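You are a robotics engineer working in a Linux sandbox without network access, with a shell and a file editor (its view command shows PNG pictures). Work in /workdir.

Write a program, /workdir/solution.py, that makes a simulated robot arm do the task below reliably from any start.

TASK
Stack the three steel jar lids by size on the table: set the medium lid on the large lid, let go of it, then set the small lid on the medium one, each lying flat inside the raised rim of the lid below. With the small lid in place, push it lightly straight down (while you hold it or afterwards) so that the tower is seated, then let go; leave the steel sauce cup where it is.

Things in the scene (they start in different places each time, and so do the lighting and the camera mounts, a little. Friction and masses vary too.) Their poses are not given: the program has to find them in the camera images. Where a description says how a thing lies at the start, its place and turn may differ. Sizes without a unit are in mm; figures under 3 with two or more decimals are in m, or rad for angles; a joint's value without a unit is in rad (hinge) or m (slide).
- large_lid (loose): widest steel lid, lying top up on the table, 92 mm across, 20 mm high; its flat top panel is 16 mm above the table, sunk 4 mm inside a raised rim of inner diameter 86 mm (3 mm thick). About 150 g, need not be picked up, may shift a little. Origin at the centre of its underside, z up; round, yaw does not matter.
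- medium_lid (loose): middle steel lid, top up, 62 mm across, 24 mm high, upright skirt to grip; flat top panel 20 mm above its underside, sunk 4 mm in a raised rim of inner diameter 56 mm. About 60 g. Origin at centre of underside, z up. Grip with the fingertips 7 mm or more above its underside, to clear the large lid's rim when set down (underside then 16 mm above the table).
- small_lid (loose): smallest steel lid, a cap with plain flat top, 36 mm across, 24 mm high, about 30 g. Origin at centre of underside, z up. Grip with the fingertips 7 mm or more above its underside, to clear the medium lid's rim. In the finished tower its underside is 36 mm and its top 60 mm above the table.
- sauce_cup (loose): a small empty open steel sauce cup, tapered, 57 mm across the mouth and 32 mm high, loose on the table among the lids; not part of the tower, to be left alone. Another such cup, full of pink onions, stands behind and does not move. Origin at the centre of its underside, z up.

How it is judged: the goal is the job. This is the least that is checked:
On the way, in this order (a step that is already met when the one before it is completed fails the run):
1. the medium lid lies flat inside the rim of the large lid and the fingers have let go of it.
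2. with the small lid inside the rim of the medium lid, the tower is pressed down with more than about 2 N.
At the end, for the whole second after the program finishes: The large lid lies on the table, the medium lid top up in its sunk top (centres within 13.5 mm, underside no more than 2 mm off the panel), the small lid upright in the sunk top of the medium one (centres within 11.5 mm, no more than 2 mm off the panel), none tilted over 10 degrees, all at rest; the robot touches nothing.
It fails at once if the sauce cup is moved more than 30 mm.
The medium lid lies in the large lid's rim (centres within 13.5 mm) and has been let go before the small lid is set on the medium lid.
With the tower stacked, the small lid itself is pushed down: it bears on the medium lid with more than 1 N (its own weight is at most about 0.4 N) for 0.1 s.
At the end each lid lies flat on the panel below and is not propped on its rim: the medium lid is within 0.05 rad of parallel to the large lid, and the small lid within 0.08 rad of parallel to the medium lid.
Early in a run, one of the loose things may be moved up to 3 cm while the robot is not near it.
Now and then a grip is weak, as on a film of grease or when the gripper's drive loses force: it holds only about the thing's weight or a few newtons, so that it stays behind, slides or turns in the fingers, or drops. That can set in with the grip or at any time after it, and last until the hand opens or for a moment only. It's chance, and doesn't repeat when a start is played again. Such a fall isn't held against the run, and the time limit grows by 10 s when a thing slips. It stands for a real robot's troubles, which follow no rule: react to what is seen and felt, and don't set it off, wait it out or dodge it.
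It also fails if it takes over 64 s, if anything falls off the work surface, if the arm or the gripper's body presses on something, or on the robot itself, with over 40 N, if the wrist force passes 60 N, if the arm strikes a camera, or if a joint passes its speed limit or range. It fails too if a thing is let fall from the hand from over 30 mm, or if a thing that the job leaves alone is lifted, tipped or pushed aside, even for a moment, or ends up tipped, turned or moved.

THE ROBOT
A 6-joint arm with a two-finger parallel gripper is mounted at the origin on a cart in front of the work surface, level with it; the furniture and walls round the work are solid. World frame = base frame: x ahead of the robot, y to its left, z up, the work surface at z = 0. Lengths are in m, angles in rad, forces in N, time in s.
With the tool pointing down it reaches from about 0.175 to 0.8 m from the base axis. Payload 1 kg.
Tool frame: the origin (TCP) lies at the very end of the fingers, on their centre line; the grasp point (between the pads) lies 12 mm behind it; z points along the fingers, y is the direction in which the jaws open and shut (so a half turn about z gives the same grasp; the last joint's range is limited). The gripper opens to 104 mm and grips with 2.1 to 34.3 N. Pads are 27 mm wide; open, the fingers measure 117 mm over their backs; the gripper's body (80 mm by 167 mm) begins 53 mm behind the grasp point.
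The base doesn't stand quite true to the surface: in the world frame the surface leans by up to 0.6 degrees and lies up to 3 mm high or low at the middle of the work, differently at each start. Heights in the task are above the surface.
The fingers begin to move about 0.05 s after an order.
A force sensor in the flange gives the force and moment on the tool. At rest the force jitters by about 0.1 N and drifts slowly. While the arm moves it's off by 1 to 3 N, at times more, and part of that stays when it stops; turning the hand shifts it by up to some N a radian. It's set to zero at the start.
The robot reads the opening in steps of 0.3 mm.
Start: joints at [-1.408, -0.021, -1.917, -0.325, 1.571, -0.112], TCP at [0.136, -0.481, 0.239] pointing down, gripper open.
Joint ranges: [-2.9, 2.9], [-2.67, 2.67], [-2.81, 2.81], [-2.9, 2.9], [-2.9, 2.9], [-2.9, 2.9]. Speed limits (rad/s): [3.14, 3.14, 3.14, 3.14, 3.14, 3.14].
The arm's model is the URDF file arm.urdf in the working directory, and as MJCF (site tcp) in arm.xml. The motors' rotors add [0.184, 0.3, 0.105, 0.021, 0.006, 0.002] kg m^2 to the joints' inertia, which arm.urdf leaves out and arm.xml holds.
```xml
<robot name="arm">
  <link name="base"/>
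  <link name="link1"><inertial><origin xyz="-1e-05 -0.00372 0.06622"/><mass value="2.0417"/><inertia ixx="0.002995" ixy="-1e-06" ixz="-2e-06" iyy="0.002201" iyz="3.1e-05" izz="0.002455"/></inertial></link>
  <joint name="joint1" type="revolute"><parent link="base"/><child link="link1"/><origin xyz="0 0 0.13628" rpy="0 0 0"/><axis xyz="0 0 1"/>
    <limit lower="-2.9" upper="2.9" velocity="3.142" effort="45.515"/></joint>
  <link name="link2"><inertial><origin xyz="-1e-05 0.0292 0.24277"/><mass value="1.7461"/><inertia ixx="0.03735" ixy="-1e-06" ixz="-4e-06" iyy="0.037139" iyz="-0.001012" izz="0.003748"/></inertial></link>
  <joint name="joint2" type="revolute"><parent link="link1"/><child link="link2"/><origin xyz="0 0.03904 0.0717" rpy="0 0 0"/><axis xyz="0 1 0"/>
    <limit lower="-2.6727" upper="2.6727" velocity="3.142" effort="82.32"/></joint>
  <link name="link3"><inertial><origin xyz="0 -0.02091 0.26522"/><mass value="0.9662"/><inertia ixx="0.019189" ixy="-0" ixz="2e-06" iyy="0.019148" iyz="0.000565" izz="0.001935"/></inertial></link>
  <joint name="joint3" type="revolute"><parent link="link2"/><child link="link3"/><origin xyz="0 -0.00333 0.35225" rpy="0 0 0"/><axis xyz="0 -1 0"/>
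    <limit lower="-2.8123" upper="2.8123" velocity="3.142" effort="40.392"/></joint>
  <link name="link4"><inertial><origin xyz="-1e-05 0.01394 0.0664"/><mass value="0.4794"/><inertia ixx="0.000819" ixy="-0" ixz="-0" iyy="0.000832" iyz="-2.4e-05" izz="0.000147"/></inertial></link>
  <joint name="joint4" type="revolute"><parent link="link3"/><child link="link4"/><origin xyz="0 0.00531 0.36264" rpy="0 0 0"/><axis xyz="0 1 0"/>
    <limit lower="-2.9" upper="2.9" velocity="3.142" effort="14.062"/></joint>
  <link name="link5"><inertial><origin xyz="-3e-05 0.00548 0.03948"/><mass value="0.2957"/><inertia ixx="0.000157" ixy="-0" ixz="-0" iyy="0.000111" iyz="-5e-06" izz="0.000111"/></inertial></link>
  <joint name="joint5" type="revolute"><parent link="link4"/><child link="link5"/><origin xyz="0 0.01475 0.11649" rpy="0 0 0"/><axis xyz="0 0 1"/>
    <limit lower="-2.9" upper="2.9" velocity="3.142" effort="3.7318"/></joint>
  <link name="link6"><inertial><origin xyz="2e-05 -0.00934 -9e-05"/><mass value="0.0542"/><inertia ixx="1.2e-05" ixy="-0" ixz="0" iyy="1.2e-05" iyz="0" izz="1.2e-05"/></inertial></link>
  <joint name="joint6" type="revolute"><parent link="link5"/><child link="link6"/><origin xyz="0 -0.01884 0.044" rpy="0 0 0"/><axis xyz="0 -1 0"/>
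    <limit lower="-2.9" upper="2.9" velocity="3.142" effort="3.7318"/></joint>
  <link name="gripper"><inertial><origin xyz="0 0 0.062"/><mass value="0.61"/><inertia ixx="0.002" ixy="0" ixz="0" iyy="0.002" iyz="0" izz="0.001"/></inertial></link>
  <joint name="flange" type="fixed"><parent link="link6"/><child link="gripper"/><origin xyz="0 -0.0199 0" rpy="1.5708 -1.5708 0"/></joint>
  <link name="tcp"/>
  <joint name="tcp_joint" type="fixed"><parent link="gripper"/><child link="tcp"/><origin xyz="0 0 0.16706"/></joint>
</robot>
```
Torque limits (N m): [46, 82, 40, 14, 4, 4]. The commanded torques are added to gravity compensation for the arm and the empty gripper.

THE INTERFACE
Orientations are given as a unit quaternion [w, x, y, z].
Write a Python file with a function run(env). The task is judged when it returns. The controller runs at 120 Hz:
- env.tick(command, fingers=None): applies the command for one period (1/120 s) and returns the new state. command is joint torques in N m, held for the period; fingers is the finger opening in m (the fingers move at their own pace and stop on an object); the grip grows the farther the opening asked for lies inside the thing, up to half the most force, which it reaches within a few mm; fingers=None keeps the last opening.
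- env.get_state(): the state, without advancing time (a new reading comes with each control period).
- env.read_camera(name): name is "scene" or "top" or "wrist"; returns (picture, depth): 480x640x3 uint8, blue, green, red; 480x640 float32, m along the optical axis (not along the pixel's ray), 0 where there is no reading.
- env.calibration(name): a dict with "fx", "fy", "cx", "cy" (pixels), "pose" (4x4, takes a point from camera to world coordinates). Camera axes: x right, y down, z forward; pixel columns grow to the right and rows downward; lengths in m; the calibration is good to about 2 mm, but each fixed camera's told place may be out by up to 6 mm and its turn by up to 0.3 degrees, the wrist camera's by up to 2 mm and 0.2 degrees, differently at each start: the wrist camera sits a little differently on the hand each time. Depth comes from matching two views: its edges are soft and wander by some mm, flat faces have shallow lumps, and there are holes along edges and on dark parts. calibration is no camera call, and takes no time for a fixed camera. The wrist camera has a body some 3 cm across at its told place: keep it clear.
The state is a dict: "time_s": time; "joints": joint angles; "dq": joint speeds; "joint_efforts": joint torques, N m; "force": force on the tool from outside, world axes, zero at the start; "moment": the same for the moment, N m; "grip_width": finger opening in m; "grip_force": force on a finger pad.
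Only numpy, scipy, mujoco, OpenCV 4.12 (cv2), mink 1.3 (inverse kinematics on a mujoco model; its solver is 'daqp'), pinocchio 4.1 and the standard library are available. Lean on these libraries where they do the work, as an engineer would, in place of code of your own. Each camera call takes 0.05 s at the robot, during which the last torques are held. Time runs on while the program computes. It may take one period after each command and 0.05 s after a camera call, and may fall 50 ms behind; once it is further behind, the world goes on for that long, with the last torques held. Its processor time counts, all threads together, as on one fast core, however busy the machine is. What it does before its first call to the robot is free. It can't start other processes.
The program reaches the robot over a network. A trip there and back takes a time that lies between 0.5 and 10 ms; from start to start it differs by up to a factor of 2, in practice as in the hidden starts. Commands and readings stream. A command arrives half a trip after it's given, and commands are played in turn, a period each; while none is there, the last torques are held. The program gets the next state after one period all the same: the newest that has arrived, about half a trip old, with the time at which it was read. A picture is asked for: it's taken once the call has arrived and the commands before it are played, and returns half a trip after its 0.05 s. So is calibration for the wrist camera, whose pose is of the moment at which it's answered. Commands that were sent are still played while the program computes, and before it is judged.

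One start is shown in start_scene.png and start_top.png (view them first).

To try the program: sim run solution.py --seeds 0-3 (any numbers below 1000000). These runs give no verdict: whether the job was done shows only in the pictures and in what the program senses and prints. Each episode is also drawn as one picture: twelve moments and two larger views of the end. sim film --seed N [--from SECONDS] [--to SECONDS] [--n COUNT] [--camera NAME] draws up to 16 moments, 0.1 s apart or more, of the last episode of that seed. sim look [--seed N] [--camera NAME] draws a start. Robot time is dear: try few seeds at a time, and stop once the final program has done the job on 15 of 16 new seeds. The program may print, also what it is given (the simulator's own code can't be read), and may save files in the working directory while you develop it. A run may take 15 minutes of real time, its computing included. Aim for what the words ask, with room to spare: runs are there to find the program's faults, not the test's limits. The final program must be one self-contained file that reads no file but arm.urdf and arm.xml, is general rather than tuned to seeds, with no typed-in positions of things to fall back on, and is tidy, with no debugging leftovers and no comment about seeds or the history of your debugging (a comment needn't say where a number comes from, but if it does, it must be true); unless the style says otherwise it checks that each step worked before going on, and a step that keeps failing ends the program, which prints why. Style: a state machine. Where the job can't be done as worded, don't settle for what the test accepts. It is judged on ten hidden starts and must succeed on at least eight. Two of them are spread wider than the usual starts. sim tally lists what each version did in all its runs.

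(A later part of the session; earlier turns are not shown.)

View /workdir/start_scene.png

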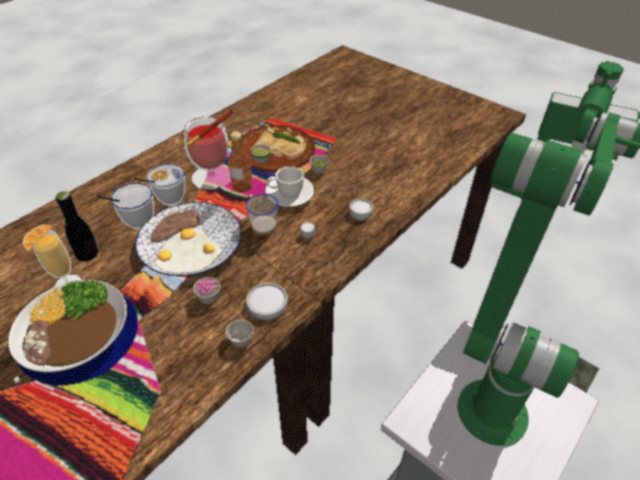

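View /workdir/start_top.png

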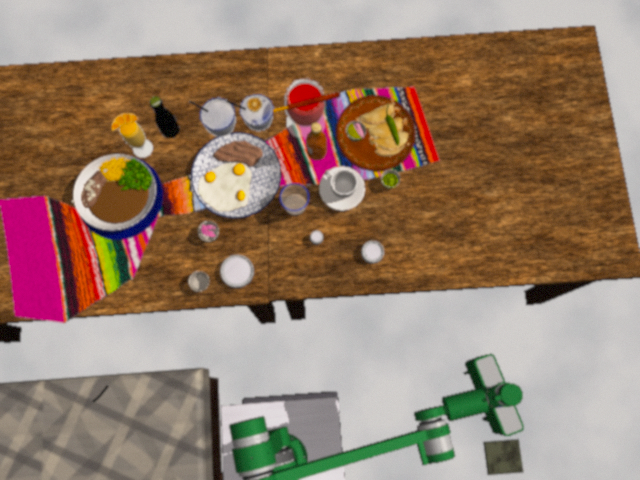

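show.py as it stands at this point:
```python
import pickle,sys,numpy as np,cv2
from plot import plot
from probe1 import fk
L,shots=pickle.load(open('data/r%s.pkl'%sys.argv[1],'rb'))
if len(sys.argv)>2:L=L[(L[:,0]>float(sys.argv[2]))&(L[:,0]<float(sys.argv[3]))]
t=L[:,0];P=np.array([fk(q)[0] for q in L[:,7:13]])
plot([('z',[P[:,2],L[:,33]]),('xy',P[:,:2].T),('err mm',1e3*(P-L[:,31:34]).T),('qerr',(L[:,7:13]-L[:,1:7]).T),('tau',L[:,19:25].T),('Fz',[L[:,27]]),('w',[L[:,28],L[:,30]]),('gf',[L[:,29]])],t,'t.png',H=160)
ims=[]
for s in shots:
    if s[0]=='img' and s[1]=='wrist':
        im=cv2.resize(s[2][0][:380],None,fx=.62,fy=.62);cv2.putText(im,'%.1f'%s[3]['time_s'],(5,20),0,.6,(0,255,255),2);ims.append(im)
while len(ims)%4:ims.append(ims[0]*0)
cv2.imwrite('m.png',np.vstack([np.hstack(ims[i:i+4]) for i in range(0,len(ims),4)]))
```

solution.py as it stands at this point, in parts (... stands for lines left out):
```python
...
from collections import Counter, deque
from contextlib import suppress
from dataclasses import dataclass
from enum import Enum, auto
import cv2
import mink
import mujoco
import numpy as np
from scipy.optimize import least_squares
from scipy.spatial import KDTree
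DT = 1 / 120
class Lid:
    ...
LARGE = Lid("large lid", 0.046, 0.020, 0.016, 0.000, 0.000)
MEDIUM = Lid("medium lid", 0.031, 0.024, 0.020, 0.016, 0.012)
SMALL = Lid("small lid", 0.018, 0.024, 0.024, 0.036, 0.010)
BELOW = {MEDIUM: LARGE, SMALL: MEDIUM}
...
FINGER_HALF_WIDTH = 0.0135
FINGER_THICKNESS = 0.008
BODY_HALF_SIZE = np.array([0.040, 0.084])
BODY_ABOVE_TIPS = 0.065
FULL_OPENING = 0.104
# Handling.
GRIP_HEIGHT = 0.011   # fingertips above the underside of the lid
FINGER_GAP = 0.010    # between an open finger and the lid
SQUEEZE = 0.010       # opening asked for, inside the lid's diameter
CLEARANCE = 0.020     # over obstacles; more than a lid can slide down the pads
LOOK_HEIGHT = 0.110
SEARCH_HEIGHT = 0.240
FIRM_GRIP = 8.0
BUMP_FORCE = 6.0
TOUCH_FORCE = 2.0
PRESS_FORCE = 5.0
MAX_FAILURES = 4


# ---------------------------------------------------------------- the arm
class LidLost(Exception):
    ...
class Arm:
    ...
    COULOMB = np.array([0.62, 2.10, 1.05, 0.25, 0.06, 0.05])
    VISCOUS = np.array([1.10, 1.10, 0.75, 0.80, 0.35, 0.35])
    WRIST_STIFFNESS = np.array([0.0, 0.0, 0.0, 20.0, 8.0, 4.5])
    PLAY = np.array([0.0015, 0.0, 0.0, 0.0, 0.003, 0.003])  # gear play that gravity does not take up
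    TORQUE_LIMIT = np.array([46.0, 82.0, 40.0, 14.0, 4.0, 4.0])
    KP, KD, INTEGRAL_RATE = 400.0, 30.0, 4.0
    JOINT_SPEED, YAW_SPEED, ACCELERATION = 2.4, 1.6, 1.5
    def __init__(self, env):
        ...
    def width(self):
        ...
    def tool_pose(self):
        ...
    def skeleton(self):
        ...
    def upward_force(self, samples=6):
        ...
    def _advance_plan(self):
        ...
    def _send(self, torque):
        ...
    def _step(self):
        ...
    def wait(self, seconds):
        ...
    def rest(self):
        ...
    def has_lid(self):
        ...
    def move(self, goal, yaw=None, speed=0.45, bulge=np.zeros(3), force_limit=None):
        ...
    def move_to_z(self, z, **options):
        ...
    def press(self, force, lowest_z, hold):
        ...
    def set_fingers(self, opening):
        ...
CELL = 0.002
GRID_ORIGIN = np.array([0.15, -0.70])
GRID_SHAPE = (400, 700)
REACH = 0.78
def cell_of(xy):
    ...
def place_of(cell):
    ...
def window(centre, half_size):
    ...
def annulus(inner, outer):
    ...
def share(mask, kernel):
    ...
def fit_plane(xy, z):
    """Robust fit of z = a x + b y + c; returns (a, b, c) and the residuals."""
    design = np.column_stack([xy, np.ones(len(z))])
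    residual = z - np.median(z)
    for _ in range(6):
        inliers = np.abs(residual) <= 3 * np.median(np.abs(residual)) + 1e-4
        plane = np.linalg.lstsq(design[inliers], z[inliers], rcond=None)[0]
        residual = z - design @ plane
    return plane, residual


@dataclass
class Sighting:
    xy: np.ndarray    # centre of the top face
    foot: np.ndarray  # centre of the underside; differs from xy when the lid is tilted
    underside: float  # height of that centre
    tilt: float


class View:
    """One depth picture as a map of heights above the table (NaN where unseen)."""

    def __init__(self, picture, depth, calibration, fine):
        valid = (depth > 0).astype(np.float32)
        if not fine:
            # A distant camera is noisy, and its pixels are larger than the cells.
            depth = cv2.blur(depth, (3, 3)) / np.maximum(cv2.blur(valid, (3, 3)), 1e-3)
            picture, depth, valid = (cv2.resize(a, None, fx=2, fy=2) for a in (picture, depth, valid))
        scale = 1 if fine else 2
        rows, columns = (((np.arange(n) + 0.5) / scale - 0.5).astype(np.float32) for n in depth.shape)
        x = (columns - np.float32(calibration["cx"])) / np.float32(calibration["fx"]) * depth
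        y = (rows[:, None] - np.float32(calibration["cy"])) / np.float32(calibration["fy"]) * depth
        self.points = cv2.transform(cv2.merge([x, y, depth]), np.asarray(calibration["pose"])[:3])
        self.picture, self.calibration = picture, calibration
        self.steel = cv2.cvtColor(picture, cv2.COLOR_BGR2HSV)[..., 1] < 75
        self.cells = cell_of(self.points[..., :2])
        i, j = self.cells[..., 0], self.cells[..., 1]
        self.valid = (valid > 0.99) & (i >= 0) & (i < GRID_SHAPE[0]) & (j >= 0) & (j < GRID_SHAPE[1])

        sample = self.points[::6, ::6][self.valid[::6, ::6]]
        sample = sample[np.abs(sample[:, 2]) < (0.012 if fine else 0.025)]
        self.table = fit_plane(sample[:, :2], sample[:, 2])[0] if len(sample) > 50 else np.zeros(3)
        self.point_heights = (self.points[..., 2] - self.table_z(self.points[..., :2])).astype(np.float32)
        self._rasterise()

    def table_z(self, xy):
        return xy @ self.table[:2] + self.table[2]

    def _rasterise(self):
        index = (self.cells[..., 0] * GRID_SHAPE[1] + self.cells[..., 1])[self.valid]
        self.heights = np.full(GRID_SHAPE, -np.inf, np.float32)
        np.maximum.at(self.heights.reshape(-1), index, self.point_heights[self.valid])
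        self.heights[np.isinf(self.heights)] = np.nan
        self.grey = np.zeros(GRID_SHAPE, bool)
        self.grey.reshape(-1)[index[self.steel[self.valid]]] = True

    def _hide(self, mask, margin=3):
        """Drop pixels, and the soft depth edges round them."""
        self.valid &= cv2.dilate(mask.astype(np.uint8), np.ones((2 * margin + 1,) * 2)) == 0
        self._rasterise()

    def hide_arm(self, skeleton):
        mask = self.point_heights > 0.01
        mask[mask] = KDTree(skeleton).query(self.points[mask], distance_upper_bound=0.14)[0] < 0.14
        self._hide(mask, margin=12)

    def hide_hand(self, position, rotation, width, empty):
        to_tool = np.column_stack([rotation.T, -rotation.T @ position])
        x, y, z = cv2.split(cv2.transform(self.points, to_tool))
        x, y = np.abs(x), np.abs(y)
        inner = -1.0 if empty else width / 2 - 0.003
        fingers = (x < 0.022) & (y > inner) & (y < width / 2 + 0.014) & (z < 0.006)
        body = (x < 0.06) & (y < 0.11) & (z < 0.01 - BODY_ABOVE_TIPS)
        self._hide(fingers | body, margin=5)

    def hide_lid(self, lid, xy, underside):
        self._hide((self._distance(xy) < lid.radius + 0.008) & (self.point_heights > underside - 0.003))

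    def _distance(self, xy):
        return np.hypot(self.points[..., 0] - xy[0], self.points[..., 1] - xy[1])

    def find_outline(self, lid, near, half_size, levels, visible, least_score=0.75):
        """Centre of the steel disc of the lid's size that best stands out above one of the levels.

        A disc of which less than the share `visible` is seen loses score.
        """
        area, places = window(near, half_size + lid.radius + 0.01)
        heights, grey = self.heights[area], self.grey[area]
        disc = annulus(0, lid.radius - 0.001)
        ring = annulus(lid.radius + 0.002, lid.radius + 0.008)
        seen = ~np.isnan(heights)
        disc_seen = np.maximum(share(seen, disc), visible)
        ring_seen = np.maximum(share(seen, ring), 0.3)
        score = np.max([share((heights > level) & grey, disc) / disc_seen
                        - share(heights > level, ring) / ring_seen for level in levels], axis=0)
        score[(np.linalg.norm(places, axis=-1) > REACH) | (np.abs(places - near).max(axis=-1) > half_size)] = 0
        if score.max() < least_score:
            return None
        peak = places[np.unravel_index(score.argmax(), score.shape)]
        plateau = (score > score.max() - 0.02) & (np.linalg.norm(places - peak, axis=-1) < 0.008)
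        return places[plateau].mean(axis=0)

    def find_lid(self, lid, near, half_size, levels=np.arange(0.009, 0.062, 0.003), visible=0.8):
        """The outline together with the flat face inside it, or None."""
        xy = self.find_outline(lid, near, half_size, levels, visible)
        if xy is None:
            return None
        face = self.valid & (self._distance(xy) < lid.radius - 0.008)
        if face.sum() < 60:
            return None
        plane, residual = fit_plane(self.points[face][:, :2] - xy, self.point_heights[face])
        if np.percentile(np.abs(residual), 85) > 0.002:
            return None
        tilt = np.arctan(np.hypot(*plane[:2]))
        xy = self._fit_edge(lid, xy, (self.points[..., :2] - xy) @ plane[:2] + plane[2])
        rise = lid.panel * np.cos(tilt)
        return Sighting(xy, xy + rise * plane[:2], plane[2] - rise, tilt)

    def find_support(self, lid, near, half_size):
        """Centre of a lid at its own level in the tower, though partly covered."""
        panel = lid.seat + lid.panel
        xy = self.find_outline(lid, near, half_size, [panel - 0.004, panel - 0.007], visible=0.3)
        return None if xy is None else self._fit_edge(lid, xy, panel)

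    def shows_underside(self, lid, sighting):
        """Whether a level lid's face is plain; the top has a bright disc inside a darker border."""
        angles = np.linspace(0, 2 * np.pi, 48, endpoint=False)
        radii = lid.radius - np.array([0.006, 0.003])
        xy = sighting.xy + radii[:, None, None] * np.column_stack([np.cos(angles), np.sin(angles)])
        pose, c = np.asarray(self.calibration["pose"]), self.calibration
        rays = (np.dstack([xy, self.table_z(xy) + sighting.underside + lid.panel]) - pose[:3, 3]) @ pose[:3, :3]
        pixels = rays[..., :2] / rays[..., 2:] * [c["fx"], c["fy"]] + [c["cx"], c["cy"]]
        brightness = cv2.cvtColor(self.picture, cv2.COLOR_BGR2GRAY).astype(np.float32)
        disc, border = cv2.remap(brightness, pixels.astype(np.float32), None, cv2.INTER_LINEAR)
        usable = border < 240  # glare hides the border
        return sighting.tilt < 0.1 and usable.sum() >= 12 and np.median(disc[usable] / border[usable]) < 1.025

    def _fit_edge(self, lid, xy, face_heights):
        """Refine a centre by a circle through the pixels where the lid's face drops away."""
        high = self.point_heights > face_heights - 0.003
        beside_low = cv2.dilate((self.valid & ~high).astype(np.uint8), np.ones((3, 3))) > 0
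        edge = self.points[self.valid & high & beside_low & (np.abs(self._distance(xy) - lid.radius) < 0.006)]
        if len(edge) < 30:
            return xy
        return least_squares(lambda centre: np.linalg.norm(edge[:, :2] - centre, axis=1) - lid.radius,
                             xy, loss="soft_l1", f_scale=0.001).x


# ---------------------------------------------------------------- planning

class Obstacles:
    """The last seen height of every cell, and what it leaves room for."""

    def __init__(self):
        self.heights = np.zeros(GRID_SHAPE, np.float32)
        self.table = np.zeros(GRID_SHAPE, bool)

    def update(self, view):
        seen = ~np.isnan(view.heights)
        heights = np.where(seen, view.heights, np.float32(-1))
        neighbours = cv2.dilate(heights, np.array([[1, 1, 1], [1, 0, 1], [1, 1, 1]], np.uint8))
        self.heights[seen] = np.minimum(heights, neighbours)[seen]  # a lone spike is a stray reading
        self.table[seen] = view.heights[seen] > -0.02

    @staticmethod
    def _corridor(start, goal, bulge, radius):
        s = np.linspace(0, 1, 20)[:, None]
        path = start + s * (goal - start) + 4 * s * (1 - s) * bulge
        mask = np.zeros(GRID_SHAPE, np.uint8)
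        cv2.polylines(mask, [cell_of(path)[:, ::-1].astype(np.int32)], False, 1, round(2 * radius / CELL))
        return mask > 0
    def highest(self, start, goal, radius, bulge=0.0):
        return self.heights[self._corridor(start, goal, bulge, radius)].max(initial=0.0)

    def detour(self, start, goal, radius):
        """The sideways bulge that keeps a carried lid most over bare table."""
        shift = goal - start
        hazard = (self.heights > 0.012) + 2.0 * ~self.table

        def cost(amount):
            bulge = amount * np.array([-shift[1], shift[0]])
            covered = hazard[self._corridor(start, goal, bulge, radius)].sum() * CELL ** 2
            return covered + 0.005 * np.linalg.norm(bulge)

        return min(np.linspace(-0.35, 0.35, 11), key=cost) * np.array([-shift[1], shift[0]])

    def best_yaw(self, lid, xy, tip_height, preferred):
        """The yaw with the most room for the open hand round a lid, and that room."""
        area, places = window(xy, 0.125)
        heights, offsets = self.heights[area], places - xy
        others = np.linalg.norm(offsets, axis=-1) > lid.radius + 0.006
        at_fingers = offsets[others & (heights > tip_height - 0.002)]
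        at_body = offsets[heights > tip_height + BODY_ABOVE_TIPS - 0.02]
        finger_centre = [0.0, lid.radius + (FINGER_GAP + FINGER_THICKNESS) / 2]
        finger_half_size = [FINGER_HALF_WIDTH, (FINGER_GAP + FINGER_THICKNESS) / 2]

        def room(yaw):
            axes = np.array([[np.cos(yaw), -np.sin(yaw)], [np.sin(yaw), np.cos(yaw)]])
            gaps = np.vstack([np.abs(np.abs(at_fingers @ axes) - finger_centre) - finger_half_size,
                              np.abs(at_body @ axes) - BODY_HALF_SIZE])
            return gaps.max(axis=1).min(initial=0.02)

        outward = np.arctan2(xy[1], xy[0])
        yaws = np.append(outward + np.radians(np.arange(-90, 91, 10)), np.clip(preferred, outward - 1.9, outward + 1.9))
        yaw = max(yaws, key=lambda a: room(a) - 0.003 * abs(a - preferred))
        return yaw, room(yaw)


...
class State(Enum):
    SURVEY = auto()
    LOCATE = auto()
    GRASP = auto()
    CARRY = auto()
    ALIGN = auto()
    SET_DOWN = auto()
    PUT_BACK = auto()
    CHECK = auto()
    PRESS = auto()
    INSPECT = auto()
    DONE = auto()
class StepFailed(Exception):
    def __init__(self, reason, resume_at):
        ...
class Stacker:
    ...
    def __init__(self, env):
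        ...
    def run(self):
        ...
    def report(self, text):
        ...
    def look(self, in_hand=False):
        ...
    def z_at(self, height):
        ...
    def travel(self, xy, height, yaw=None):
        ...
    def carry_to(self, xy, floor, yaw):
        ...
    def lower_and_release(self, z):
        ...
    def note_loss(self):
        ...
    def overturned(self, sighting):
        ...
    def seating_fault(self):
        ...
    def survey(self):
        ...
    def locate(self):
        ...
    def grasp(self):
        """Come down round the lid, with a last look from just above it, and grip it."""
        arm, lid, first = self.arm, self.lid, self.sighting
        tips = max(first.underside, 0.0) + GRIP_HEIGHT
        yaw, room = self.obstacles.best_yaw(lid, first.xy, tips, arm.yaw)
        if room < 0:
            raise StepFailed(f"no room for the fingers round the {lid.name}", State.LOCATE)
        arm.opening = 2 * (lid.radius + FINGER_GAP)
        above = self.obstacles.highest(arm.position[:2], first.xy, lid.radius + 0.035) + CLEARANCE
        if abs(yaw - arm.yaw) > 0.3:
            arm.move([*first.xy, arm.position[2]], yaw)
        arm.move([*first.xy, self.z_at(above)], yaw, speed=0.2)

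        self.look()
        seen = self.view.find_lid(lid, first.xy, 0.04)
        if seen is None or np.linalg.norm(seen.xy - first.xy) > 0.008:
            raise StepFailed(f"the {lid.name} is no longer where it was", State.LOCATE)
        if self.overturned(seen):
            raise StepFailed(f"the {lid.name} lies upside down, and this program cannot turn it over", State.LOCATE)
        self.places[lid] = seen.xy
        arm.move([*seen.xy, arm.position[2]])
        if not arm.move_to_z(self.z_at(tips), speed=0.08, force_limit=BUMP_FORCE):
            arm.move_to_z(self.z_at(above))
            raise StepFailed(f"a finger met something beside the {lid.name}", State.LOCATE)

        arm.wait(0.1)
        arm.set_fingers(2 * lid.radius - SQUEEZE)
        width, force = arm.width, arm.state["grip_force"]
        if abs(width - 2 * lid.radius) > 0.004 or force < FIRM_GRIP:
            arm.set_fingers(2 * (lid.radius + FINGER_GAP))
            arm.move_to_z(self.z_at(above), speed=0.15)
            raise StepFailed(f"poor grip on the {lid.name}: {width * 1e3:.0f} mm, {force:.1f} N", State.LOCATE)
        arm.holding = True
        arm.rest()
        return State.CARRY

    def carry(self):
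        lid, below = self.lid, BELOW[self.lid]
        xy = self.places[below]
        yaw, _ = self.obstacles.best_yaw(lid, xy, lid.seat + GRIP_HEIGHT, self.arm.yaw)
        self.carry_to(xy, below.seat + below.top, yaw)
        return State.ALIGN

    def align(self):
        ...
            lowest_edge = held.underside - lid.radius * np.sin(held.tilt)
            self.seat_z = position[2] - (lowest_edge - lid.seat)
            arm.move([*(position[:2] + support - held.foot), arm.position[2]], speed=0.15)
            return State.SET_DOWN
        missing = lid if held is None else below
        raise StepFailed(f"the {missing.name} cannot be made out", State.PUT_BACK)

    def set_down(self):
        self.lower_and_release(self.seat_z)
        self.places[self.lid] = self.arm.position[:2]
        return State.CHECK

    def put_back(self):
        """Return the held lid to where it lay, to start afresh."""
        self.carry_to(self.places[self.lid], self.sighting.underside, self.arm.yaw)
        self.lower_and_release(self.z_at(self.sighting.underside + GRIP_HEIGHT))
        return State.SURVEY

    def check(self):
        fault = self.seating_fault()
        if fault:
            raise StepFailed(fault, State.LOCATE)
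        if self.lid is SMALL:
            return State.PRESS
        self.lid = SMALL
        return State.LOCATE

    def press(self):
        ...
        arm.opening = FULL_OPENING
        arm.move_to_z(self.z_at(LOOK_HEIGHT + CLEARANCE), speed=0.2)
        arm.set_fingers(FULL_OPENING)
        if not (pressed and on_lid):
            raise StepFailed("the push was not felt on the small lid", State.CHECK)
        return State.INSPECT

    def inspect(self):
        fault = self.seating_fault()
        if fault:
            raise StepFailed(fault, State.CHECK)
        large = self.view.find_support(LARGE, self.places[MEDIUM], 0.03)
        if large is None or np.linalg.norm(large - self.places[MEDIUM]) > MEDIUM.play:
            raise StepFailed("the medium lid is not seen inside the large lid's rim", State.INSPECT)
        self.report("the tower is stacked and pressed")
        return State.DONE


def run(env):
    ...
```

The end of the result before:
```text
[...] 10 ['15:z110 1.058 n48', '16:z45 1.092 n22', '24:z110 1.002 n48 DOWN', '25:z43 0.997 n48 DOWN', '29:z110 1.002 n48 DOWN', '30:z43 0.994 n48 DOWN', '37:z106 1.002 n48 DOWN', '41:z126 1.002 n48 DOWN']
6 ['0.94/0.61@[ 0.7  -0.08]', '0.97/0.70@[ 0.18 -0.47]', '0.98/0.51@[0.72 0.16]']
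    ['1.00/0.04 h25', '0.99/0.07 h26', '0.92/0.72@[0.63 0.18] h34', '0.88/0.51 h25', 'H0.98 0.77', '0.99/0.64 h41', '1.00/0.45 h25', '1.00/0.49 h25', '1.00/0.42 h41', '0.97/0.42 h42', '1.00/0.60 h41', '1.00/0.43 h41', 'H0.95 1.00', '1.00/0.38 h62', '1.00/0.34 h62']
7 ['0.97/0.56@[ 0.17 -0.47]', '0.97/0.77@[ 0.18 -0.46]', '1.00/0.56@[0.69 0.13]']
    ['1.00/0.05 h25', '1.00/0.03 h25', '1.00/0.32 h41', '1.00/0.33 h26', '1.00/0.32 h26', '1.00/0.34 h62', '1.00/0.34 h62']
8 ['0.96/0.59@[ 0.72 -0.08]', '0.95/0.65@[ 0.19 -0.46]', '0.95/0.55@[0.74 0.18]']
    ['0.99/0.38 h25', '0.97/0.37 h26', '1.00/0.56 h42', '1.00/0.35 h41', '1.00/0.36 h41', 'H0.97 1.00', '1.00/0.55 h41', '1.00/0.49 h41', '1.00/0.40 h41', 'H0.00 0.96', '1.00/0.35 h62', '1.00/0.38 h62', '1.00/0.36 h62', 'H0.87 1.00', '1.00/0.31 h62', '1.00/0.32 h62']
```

```bash
cd /workdir; cp dev.py devD.py; cat >> devD.py <<'E'
def hook(st,S):
    done=set();fs=S.View.find_support;sd=st.set_down
    def find_support(v,*a):
        if 'back' not in done:done.add('back');return None
        return fs(v,*a)
    S.View.find_support=find_support
    def set_down():
        if st.lid not in done:
            done.add(st.lid);st.arm.move(st.arm.position+[0,-(.05 if st.lid is S.MEDIUM else .02),0]);st.seat_z+=.004;print('MISPLACE')
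        return sd()
    st.set_down=set_down
E
sim run devD.py --seeds 13; python show.py 11; python off4.py 11
```

View /workdir/m.png

```text
seed 13: ran (50.73 s, 0.41 s of it while the program computed)
  peaks (forces smoothed over 0.04 s; joint_speed as a share of its limit): {'wrist_N': 5.33, 'joint_speed': 0.52}
  printed:
    MISPLACE
     12.9 s  CHECK failed: the medium lid is not seen on the large lid
     21.7 s  the medium lid lies 1.3 mm off centre, 0.4 mm off the panel, tilted 0.003 rad
     27.2 s  CARRY failed: the small lid slipped out of the fingers
    MISPLACE
     35.7 s  CHECK failed: the small lid lies 12.6 mm off centre, 3.2 mm off the panel, tilted 0.157 rad
     44.8 s  the small lid lies 0.8 mm off centre, 0.4 mm off the panel, tilted 0.008 rad
     49.2 s  the small lid lies 0.7 mm off centre, 0.5 mm off the panel, tilted 0.008 rad
     49.2 s  the tower is stacked and pressed
    record 11
seed 13 drawn, picture: /workdir/pics/film_14_13.png
1 run
11 ['0.92/0.60@[ 0.18 -0.46]', '0.98/0.62@[ 0.19 -0.46]', '0.98/0.66@[0.69 0.07]']
    ['1.00/0.06 h25', '0.99/0.04 h26', 'H0.98 0.93', 'H0.98 0.96', '1.00/0.41 h26', '1.00/0.40 h25', '0.97/0.48 h25', 'H0.98 0.99', '1.00/0.40 h42', '1.00/0.00 h26', '1.00/0.00 h26', '1.00/0.00 h26', '1.00/0.00 h26', 'H0.97 1.00', '1.00/0.38 h66', '1.00/0.41 h66', '1.00/0.41 h66', 'H0.91 1.00', '1.00/0.63 h62', '1.00/0.59 h62']
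```

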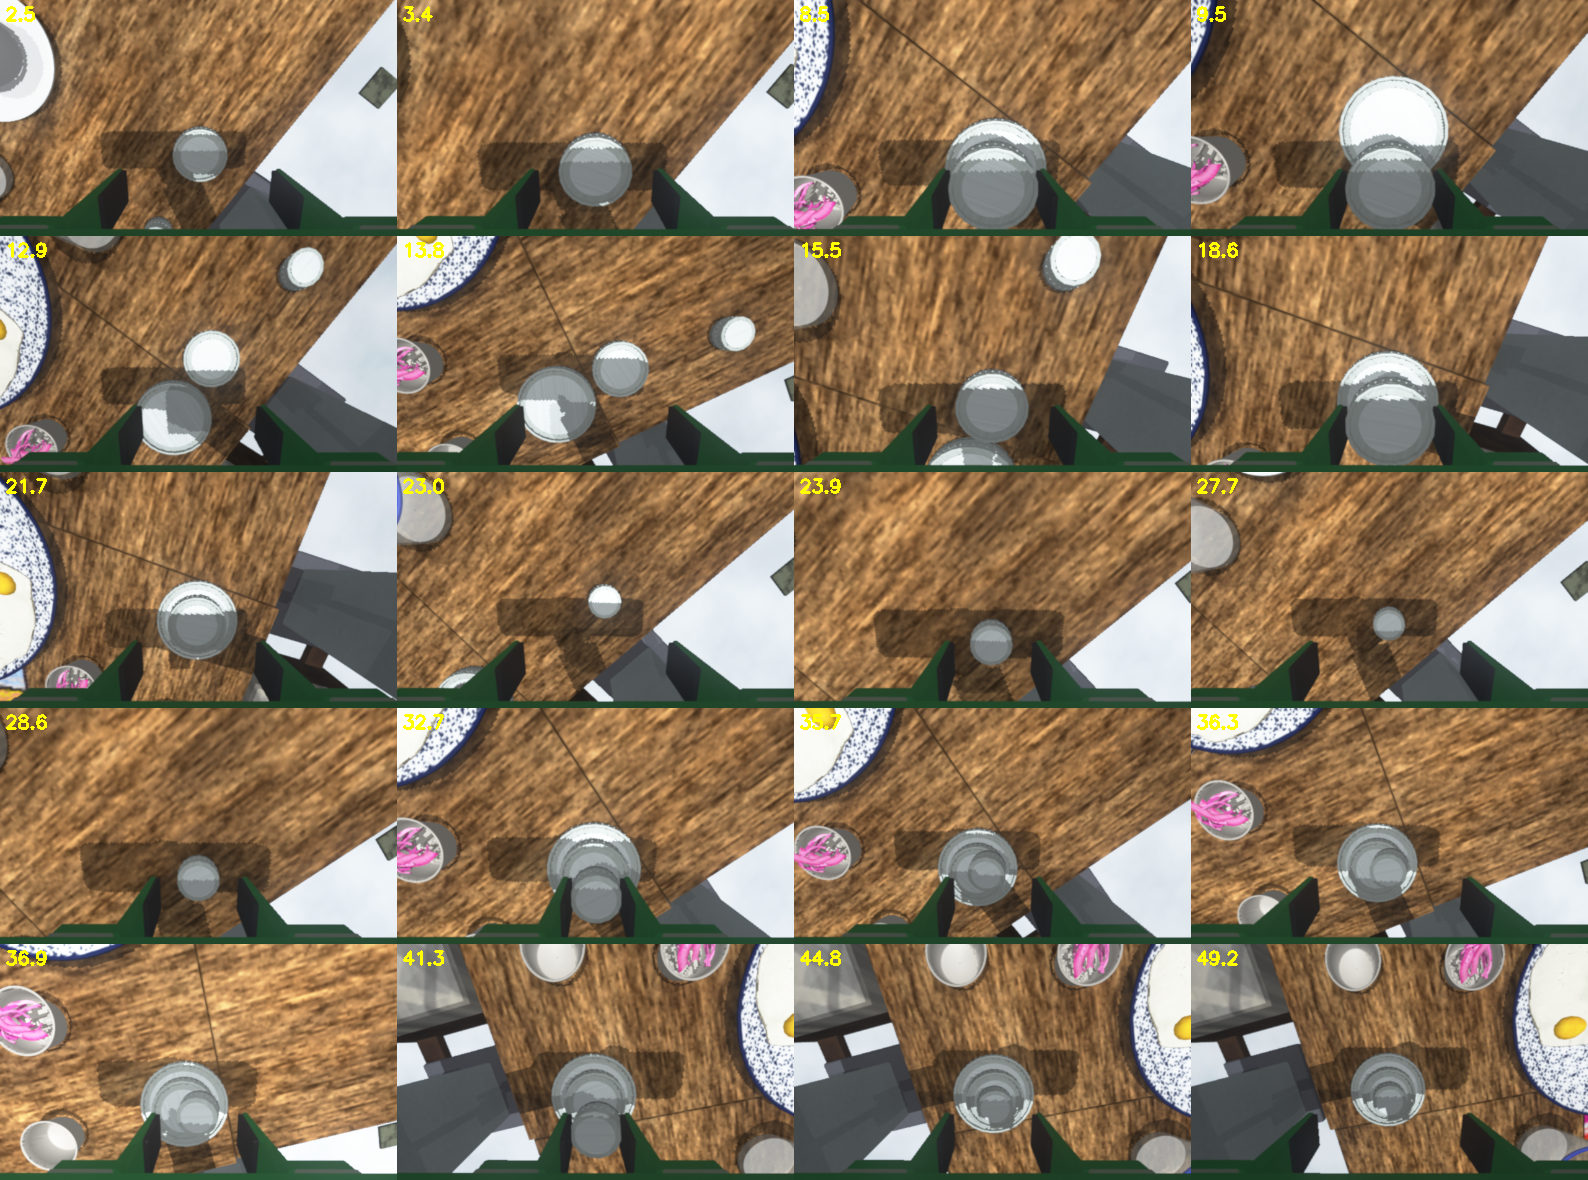

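```bash
cd /workdir; python - <<'E'
s=open('solution.py').read()
def rep(a,b):
    global s
    assert s.count(a)==1,a
    s=s.replace(a,b)
rep('''    @staticmethod
    def _corridor''','''    def remove(self, lid, sighting):
        """A lid has been taken; only what it lay on remains."""
        area, places = window(sighting.xy, lid.radius + 0.01)
        under = np.linalg.norm(places - sighting.xy, axis=-1) < lid.radius + 0.006
        self.heights[area][under] = np.minimum(self.heights[area][under], sighting.underside)

    @staticmethod
    def _corridor''')
rep('''        arm.holding = True
''','''        arm.holding = True
        self.obstacles.remove(lid, seen)
''')
rep('''        shift = goal - start
        hazard''','''        sideways = np.array([start[1] - goal[1], goal[0] - start[0]])
        hazard''')
rep('''        def cost(amount):
            bulge = amount * np.array([-shift[1], shift[0]])
''','''        def cost(bulge):
''')
rep("min(np.linspace(-0.35, 0.35, 11), key=cost) * np.array([-shift[1], shift[0]])","min(np.outer(np.linspace(-0.35, 0.35, 11), sideways), key=cost)")
rep('''        yaws = np.append(outward + np.radians(np.arange(-90, 91, 10)), np.clip(preferred, outward - 1.9, outward + 1.9))
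''','''        yaws = [np.clip(preferred, outward - 1.9, outward + 1.9), *(outward + np.radians(range(-90, 91, 10)))]
''')
rep('''    def carry(self):
''','''    def carry(self):
        """Bring the lid over the one it is to lie on."""
''')
rep('''    def set_down(self):
''','''    def set_down(self):
        """Set the lid on the panel below and let go; CHECK judges the result."""
''')
rep('''    def check(self):
''','''    def check(self):
        """Go on only if the lid is seen to lie flat inside the rim."""
''')
rep('''    def inspect(self):
''','''    def inspect(self):
        """See that the whole tower still stands after the push."""
''')
rep("FIRM_GRIP = 8.0\n","FIRM_GRIP = 8.0       # this and the other forces in N\n")
rep('''        seen = ~np.isnan(view.heights)
        heights =''','''        seen = ~np.isnan(view.heights)
        heights =''')
open('solution.py','w').write(s)
E
sed -n '395,700p' solution.py
```

```bash
cd /workdir; sim run solution.py --seeds 100-103
```

```text
        usable = border < 240  # glare hides the border
        return sighting.tilt < 0.1 and usable.sum() >= 12 and np.median(disc[usable] / border[usable]) < 1.025

    def _fit_edge(self, lid, xy, face_heights):
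        """Refine a centre by a circle through the pixels where the lid's face drops away."""
        high = self.point_heights > face_heights - 0.003
        beside_low = cv2.dilate((self.valid & ~high).astype(np.uint8), np.ones((3, 3))) > 0
        edge = self.points[self.valid & high & beside_low & (np.abs(self._distance(xy) - lid.radius) < 0.006)]
        if len(edge) < 30:
            return xy
        return least_squares(lambda centre: np.linalg.norm(edge[:, :2] - centre, axis=1) - lid.radius,
                             xy, loss="soft_l1", f_scale=0.001).x


# ---------------------------------------------------------------- planning

class Obstacles:
    """The last seen height of every cell, and what it leaves room for."""

    def __init__(self):
        self.heights = np.zeros(GRID_SHAPE, np.float32)
        self.table = np.zeros(GRID_SHAPE, bool)

    def update(self, view):
        seen = ~np.isnan(view.heights)
        heights = np.where(seen, view.heights, np.float32(-1))
        neighbours = cv2.dilate(heights, np.array([[1, 1, 1], [1, 0, 1], [1, 1, 1]], np.uint8))
        self.heights[seen] = np.minimum(heights, neighbours)[seen]  # a lone spike is a stray reading
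        self.table[seen] = view.heights[seen] > -0.02

    def remove(self, lid, sighting):
        """A lid has been taken; only what it lay on remains."""
        area, places = window(sighting.xy, lid.radius + 0.01)
        under = np.linalg.norm(places - sighting.xy, axis=-1) < lid.radius + 0.006
        self.heights[area][under] = np.minimum(self.heights[area][under], sighting.underside)

    @staticmethod
    def _corridor(start, goal, bulge, radius):
        s = np.linspace(0, 1, 20)[:, None]
        path = start + s * (goal - start) + 4 * s * (1 - s) * bulge
        mask = np.zeros(GRID_SHAPE, np.uint8)
        cv2.polylines(mask, [cell_of(path)[:, ::-1].astype(np.int32)], False, 1, round(2 * radius / CELL))
        return mask > 0

    def highest(self, start, goal, radius, bulge=0.0):
        return self.heights[self._corridor(start, goal, bulge, radius)].max(initial=0.0)

    def detour(self, start, goal, radius):
        """The sideways bulge that keeps a carried lid most over bare table."""
        sideways = np.array([start[1] - goal[1], goal[0] - start[0]])
        hazard = (self.heights > 0.012) + 2.0 * ~self.table

        def cost(bulge):
            covered = hazard[self._corridor(start, goal, bulge, radius)].sum() * CELL ** 2
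            return covered + 0.005 * np.linalg.norm(bulge)

        return min(np.outer(np.linspace(-0.35, 0.35, 11), sideways), key=cost)

    def best_yaw(self, lid, xy, tip_height, preferred):
        """The yaw with the most room for the open hand round a lid, and that room."""
        area, places = window(xy, 0.125)
        heights, offsets = self.heights[area], places - xy
        others = np.linalg.norm(offsets, axis=-1) > lid.radius + 0.006
        at_fingers = offsets[others & (heights > tip_height - 0.002)]
        at_body = offsets[heights > tip_height + BODY_ABOVE_TIPS - 0.02]
        finger_centre = [0.0, lid.radius + (FINGER_GAP + FINGER_THICKNESS) / 2]
        finger_half_size = [FINGER_HALF_WIDTH, (FINGER_GAP + FINGER_THICKNESS) / 2]

        def room(yaw):
            axes = np.array([[np.cos(yaw), -np.sin(yaw)], [np.sin(yaw), np.cos(yaw)]])
            gaps = np.vstack([np.abs(np.abs(at_fingers @ axes) - finger_centre) - finger_half_size,
                              np.abs(at_body @ axes) - BODY_HALF_SIZE])
            return gaps.max(axis=1).min(initial=0.02)

        outward = np.arctan2(xy[1], xy[0])
        yaws = [np.clip(preferred, outward - 1.9, outward + 1.9), *(outward + np.radians(range(-90, 91, 10)))]
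        yaw = max(yaws, key=lambda a: room(a) - 0.003 * abs(a - preferred))
        return yaw, room(yaw)


# ---------------------------------------------------------------- the job

class State(Enum):
    SURVEY = auto()
    LOCATE = auto()
    GRASP = auto()
    CARRY = auto()
    ALIGN = auto()
    SET_DOWN = auto()
    PUT_BACK = auto()
    CHECK = auto()
    PRESS = auto()
    INSPECT = auto()
    DONE = auto()


class StepFailed(Exception):
    def __init__(self, reason, resume_at):
        super().__init__(reason)
        self.resume_at = resume_at


class Stacker:
    """Each state is a method that checks its own result and returns the next state."""

    def __init__(self, env):
        self.env = env
        self.obstacles = Obstacles()
        self.arm = Arm(env)
        self.home = self.arm.position.copy(), self.arm.yaw
        self.lid = MEDIUM      # the lid being worked on
        self.places = {}       # where each lid was last seen lying
        self.dropped = set()   # lids that may have turned over in a fall
        self.view = None       # the latest wrist view
        self.sighting = None   # of self.lid
        self.seat_z = None     # TCP z at which the held lid meets its panel

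    def run(self):
        state, failures = State.SURVEY, Counter()
        while state is not State.DONE:
            try:
                state = getattr(self, state.name.lower())()
                continue
            except LidLost:
                failure = self.note_loss()
            except StepFailed as error:
                failure = error
            failures[state, self.lid] += 1
            self.report(f"{state.name} failed: {failure}")
            if failures[state, self.lid] >= MAX_FAILURES:
                self.report(f"giving up, {state.name} failed {MAX_FAILURES} times: {failure}")
                if self.arm.holding:
                    with suppress(LidLost):
                        self.put_back()
                break
            state = failure.resume_at
        self.arm.rest()

    def report(self, text):
        print(f"{self.arm.state['time_s']:5.1f} s  {text}")

    # -- helpers

    def look(self, in_hand=False):
        """Take a wrist view; with in_hand, return the sighting of the held lid."""
        self.arm.rest()
        calibration = self.env.calibration("wrist")
        self.view = View(*self.env.read_camera("wrist"), calibration, fine=True)
        position, rotation = self.arm.tool_pose()
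        self.view.hide_hand(position, rotation, self.arm.width, empty=not in_hand)
        if not in_hand:
            self.obstacles.update(self.view)
            return None
        tips = position[2] - self.view.table_z(position[:2])
        levels = tips + np.arange(-0.009, 0.012, 0.003)
        held = self.view.find_lid(self.lid, position[:2], 0.03, levels, visible=0.5)
        if held is not None:
            self.view.hide_lid(self.lid, held.xy, held.underside)
        return held

    def z_at(self, height):
        return self.view.table_z(self.arm.position[:2]) + height

    def travel(self, xy, height, yaw=None):
        """Go with the empty hand to above a place, clear of everything on the way."""
        arm = self.arm
        safe = self.obstacles.highest(arm.position[:2], xy, 0.075) + 1.5 * CLEARANCE
        if arm.position[2] < safe - 0.005:
            arm.move_to_z(safe)
        arm.move([*xy, max(height, safe)], yaw)

    def carry_to(self, xy, floor, yaw):
        """Take the held lid to above a place, higher than `floor` and all on the way."""
        arm, here = self.arm, self.arm.position[:2]
        bulge = self.obstacles.detour(here, xy, self.lid.radius + 0.01)
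        height = max(floor, self.obstacles.highest(here, xy, self.lid.radius + 0.02, bulge))
        z = self.z_at(height + CLEARANCE + GRIP_HEIGHT)
        arm.move_to_z(z, speed=0.15)
        arm.move([*xy, z], yaw, speed=0.3, bulge=np.append(bulge, 0.0))

    def lower_and_release(self, z):
        """Lower the held lid until it bears on what lies below, expected at TCP z, and let go."""
        arm = self.arm
        if arm.move_to_z(z + 0.004, speed=0.07, force_limit=BUMP_FORCE):
            arm.press(TOUCH_FORCE, z - 0.004, hold=0.05)
        arm.holding = False
        arm.set_fingers(2 * (self.lid.radius + FINGER_GAP))
        arm.move_to_z(self.z_at(LOOK_HEIGHT), speed=0.25)

    def note_loss(self):
        """Open and raise the empty hand; a lid lost over its seat may have landed in it."""
        arm, lid = self.arm, self.lid
        arm.holding = False
        self.dropped.add(lid)
        self.places[lid] = arm.position[:2]
        arm.set_fingers(2 * (lid.radius + FINGER_GAP))
        arm.move_to_z(max(arm.position[2], self.z_at(LOOK_HEIGHT)), speed=0.25)
        over_seat = np.linalg.norm(self.places[lid] - self.places[BELOW[lid]]) < lid.play
        return StepFailed(f"the {lid.name} slipped out of the fingers", State.CHECK if over_seat else State.LOCATE)

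    def overturned(self, sighting):
        """Whether the small lid, alike in shape on both sides, has landed top down."""
        return self.lid is SMALL and SMALL in self.dropped and self.view.shows_underside(SMALL, sighting)

    def seating_fault(self):
        """Look at the tower; None if self.lid lies flat inside the rim below, else what is wrong."""
        lid, below = self.lid, BELOW[self.lid]
        self.look()
        self.sighting = self.view.find_lid(lid, self.places[below], 0.06)
        support = self.view.find_support(below, self.places[below], 0.03)
        if self.sighting is None or support is None:
            return f"the {lid.name} is not seen on the {below.name}"
        self.places.update({lid: self.sighting.xy, below: support})
        if self.overturned(self.sighting):
            return f"the {lid.name} lies upside down"
        offset = np.linalg.norm(self.sighting.xy - support)
        gap = self.sighting.underside - lid.seat
        text = (f"the {lid.name} lies {offset * 1e3:.1f} mm off centre, "
                f"{gap * 1e3:.1f} mm off the panel, tilted {self.sighting.tilt:.3f} rad")
        if offset > lid.play - 0.002 or abs(gap) > 0.002 or self.sighting.tilt > 0.06:
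            return text
        self.report(text)
        return None

    # -- states

    def survey(self):
        """Find the lids roughly, with the arm out of the top camera's way."""
        if np.linalg.norm(self.arm.position - self.home[0]) > 0.01:
            self.travel(self.arm.position[:2], self.home[0][2])
            self.arm.move(*self.home)
            self.arm.rest()
        view = View(*self.env.read_camera("top"), self.env.calibration("top"), fine=False)
        view.hide_arm(self.arm.skeleton())
        self.obstacles.update(view)
        middle = place_of(np.array(GRID_SHAPE) / 2)
        for lid in (LARGE, MEDIUM, SMALL):
            levels = lid.panel * np.array([0.45, 0.65])
            if lid is MEDIUM:
                levels = np.append(levels, lid.seat + 0.6 * lid.panel)
            xy = view.find_outline(lid, middle, REACH, levels, visible=0.8, least_score=0.7)
            if xy is not None:
                self.places[lid] = xy
            elif lid not in self.places:
                raise StepFailed(f"the top camera shows no {lid.name}", State.SURVEY)
        return State.LOCATE

    def locate(self):
        """Find the lid with the wrist camera, from higher up if need be."""
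        lid, xy = self.lid, self.places[self.lid]
        self.arm.opening = FULL_OPENING
        outward = np.arctan2(xy[1], xy[0])
        yaw = np.clip(self.arm.yaw, outward - 0.5, outward + 0.5)
        for height, half_size in ((LOOK_HEIGHT, 0.12), (SEARCH_HEIGHT, 0.35)):
            self.travel(xy, height, yaw)
            self.look()
            self.sighting = self.view.find_lid(lid, xy, half_size)
            if self.sighting is not None:
                self.places[lid] = self.sighting.xy
                return State.GRASP if np.linalg.norm(self.sighting.xy - xy) < 0.06 else State.LOCATE
        raise StepFailed(f"no {lid.name} lying top up is in sight", State.SURVEY)

    def grasp(self):
        """Come down round the lid, with a last look from just above it, and grip it."""
        arm, lid, first = self.arm, self.lid, self.sighting
        tips = max(first.underside, 0.0) + GRIP_HEIGHT
        yaw, room = self.obstacles.best_yaw(lid, first.xy, tips, arm.yaw)
        if room < 0:
            raise StepFailed(f"no room for the fingers round the {lid.name}", State.LOCATE)
        arm.opening = 2 * (lid.radius + FINGER_GAP)
        above = self.obstacles.highest(arm.position[:2], first.xy, lid.radius + 0.035) + CLEARANCE
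        if abs(yaw - arm.yaw) > 0.3:
            arm.move([*first.xy, arm.position[2]], yaw)
        arm.move([*first.xy, self.z_at(above)], yaw, speed=0.2)

        self.look()
        seen = self.view.find_lid(lid, first.xy, 0.04)
        if seen is None or np.linalg.norm(seen.xy - first.xy) > 0.008:
            raise StepFailed(f"the {lid.name} is no longer where it was", State.LOCATE)
        if self.overturned(seen):
            raise StepFailed(f"the {lid.name} lies upside down, and this program cannot turn it over", State.LOCATE)
        self.places[lid] = seen.xy
        arm.move([*seen.xy, arm.position[2]])
        if not arm.move_to_z(self.z_at(tips), speed=0.08, force_limit=BUMP_FORCE):
            arm.move_to_z(self.z_at(above))
            raise StepFailed(f"a finger met something beside the {lid.name}", State.LOCATE)

        arm.wait(0.1)
        arm.set_fingers(2 * lid.radius - SQUEEZE)
        width, force = arm.width, arm.state["grip_force"]
        if abs(width - 2 * lid.radius) > 0.004 or force < FIRM_GRIP:
            arm.set_fingers(2 * (lid.radius + FINGER_GAP))
            arm.move_to_z(self.z_at(above), speed=0.15)
            raise StepFailed(f"poor grip on the {lid.name}: {width * 1e3:.0f} mm, {force:.1f} N", State.LOCATE)
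        arm.holding = True
        self.obstacles.remove(lid, seen)
        arm.rest()
        return State.CARRY

    def carry(self):
        """Bring the lid over the one it is to lie on."""
        lid, below = self.lid, BELOW[self.lid]
        xy = self.places[below]
        yaw, _ = self.obstacles.best_yaw(lid, xy, lid.seat + GRIP_HEIGHT, self.arm.yaw)
        self.carry_to(xy, below.seat + below.top, yaw)
        return State.ALIGN
```

```text
seed 100: ran (29.72 s, 0.37 s of it while the program computed)
  peaks (forces smoothed over 0.04 s; joint_speed as a share of its limit): {'wrist_N': 4.73, 'joint_speed': 0.53}
  printed:
     11.7 s  the medium lid lies 0.6 mm off centre, 0.4 mm off the panel, tilted 0.003 rad
     23.8 s  the small lid lies 0.3 mm off centre, 0.5 mm off the panel, tilted 0.005 rad
     28.1 s  the small lid lies 0.9 mm off centre, 0.5 mm off the panel, tilted 0.003 rad
     28.1 s  the tower is stacked and pressed
seed 101: ran (31.23 s, 0.36 s of it while the program computed)
  peaks (forces smoothed over 0.04 s; joint_speed as a share of its limit): {'wrist_N': 5.31, 'joint_speed': 0.39}
  printed:
      8.5 s  CARRY failed: the medium lid slipped out of the fingers
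     16.8 s  the medium lid lies 1.5 mm off centre, 0.5 mm off the panel, tilted 0.001 rad
     25.3 s  the small lid lies 1.3 mm off centre, 0.5 mm off the panel, tilted 0.009 rad
     29.7 s  the small lid lies 2.0 mm off centre, 0.5 mm off the panel, tilted 0.009 rad
     29.7 s  the tower is stacked and pressed
seed 102: ran (26.29 s, 0.4 s of it while the program computed)
  peaks (forces smoothed over 0.04 s; joint_speed as a share of its limit): {'wrist_N': 4.88, 'joint_speed': 0.51}
  printed:
     11.3 s  the medium lid lies 0.8 mm off centre, 0.3 mm off the panel, tilted 0.002 rad
     20.6 s  the small lid lies 1.3 mm off centre, 0.4 mm off the panel, tilted 0.022 rad
     24.7 s  the small lid lies 2.0 mm off centre, 0.4 mm off the panel, tilted 0.015 rad
     24.7 s  the tower is stacked and pressed
seed 103: ran (26.21 s, 0.41 s of it while the program computed)
  peaks (forces smoothed over 0.04 s; joint_speed as a share of its limit): {'wrist_N': 4.74, 'joint_speed': 0.36}
  printed:
     11.5 s  the medium lid lies 0.4 mm off centre, 0.4 mm off the panel, tilted 0.004 rad
     20.3 s  the small lid lies 0.3 mm off centre, 0.4 mm off the panel, tilted 0.012 rad
     24.6 s  the small lid lies 1.5 mm off centre, 0.3 mm off the panel, tilted 0.007 rad
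     24.6 s  the tower is stacked and pressed
seed 100 drawn, picture: /workdir/pics/film_18_100.png
seed 101 drawn, picture: /workdir/pics/film_18_101.png
seed 102 drawn, picture: /workdir/pics/film_18_102.png
seed 103 drawn, picture: /workdir/pics/film_18_103.png
4 run
```

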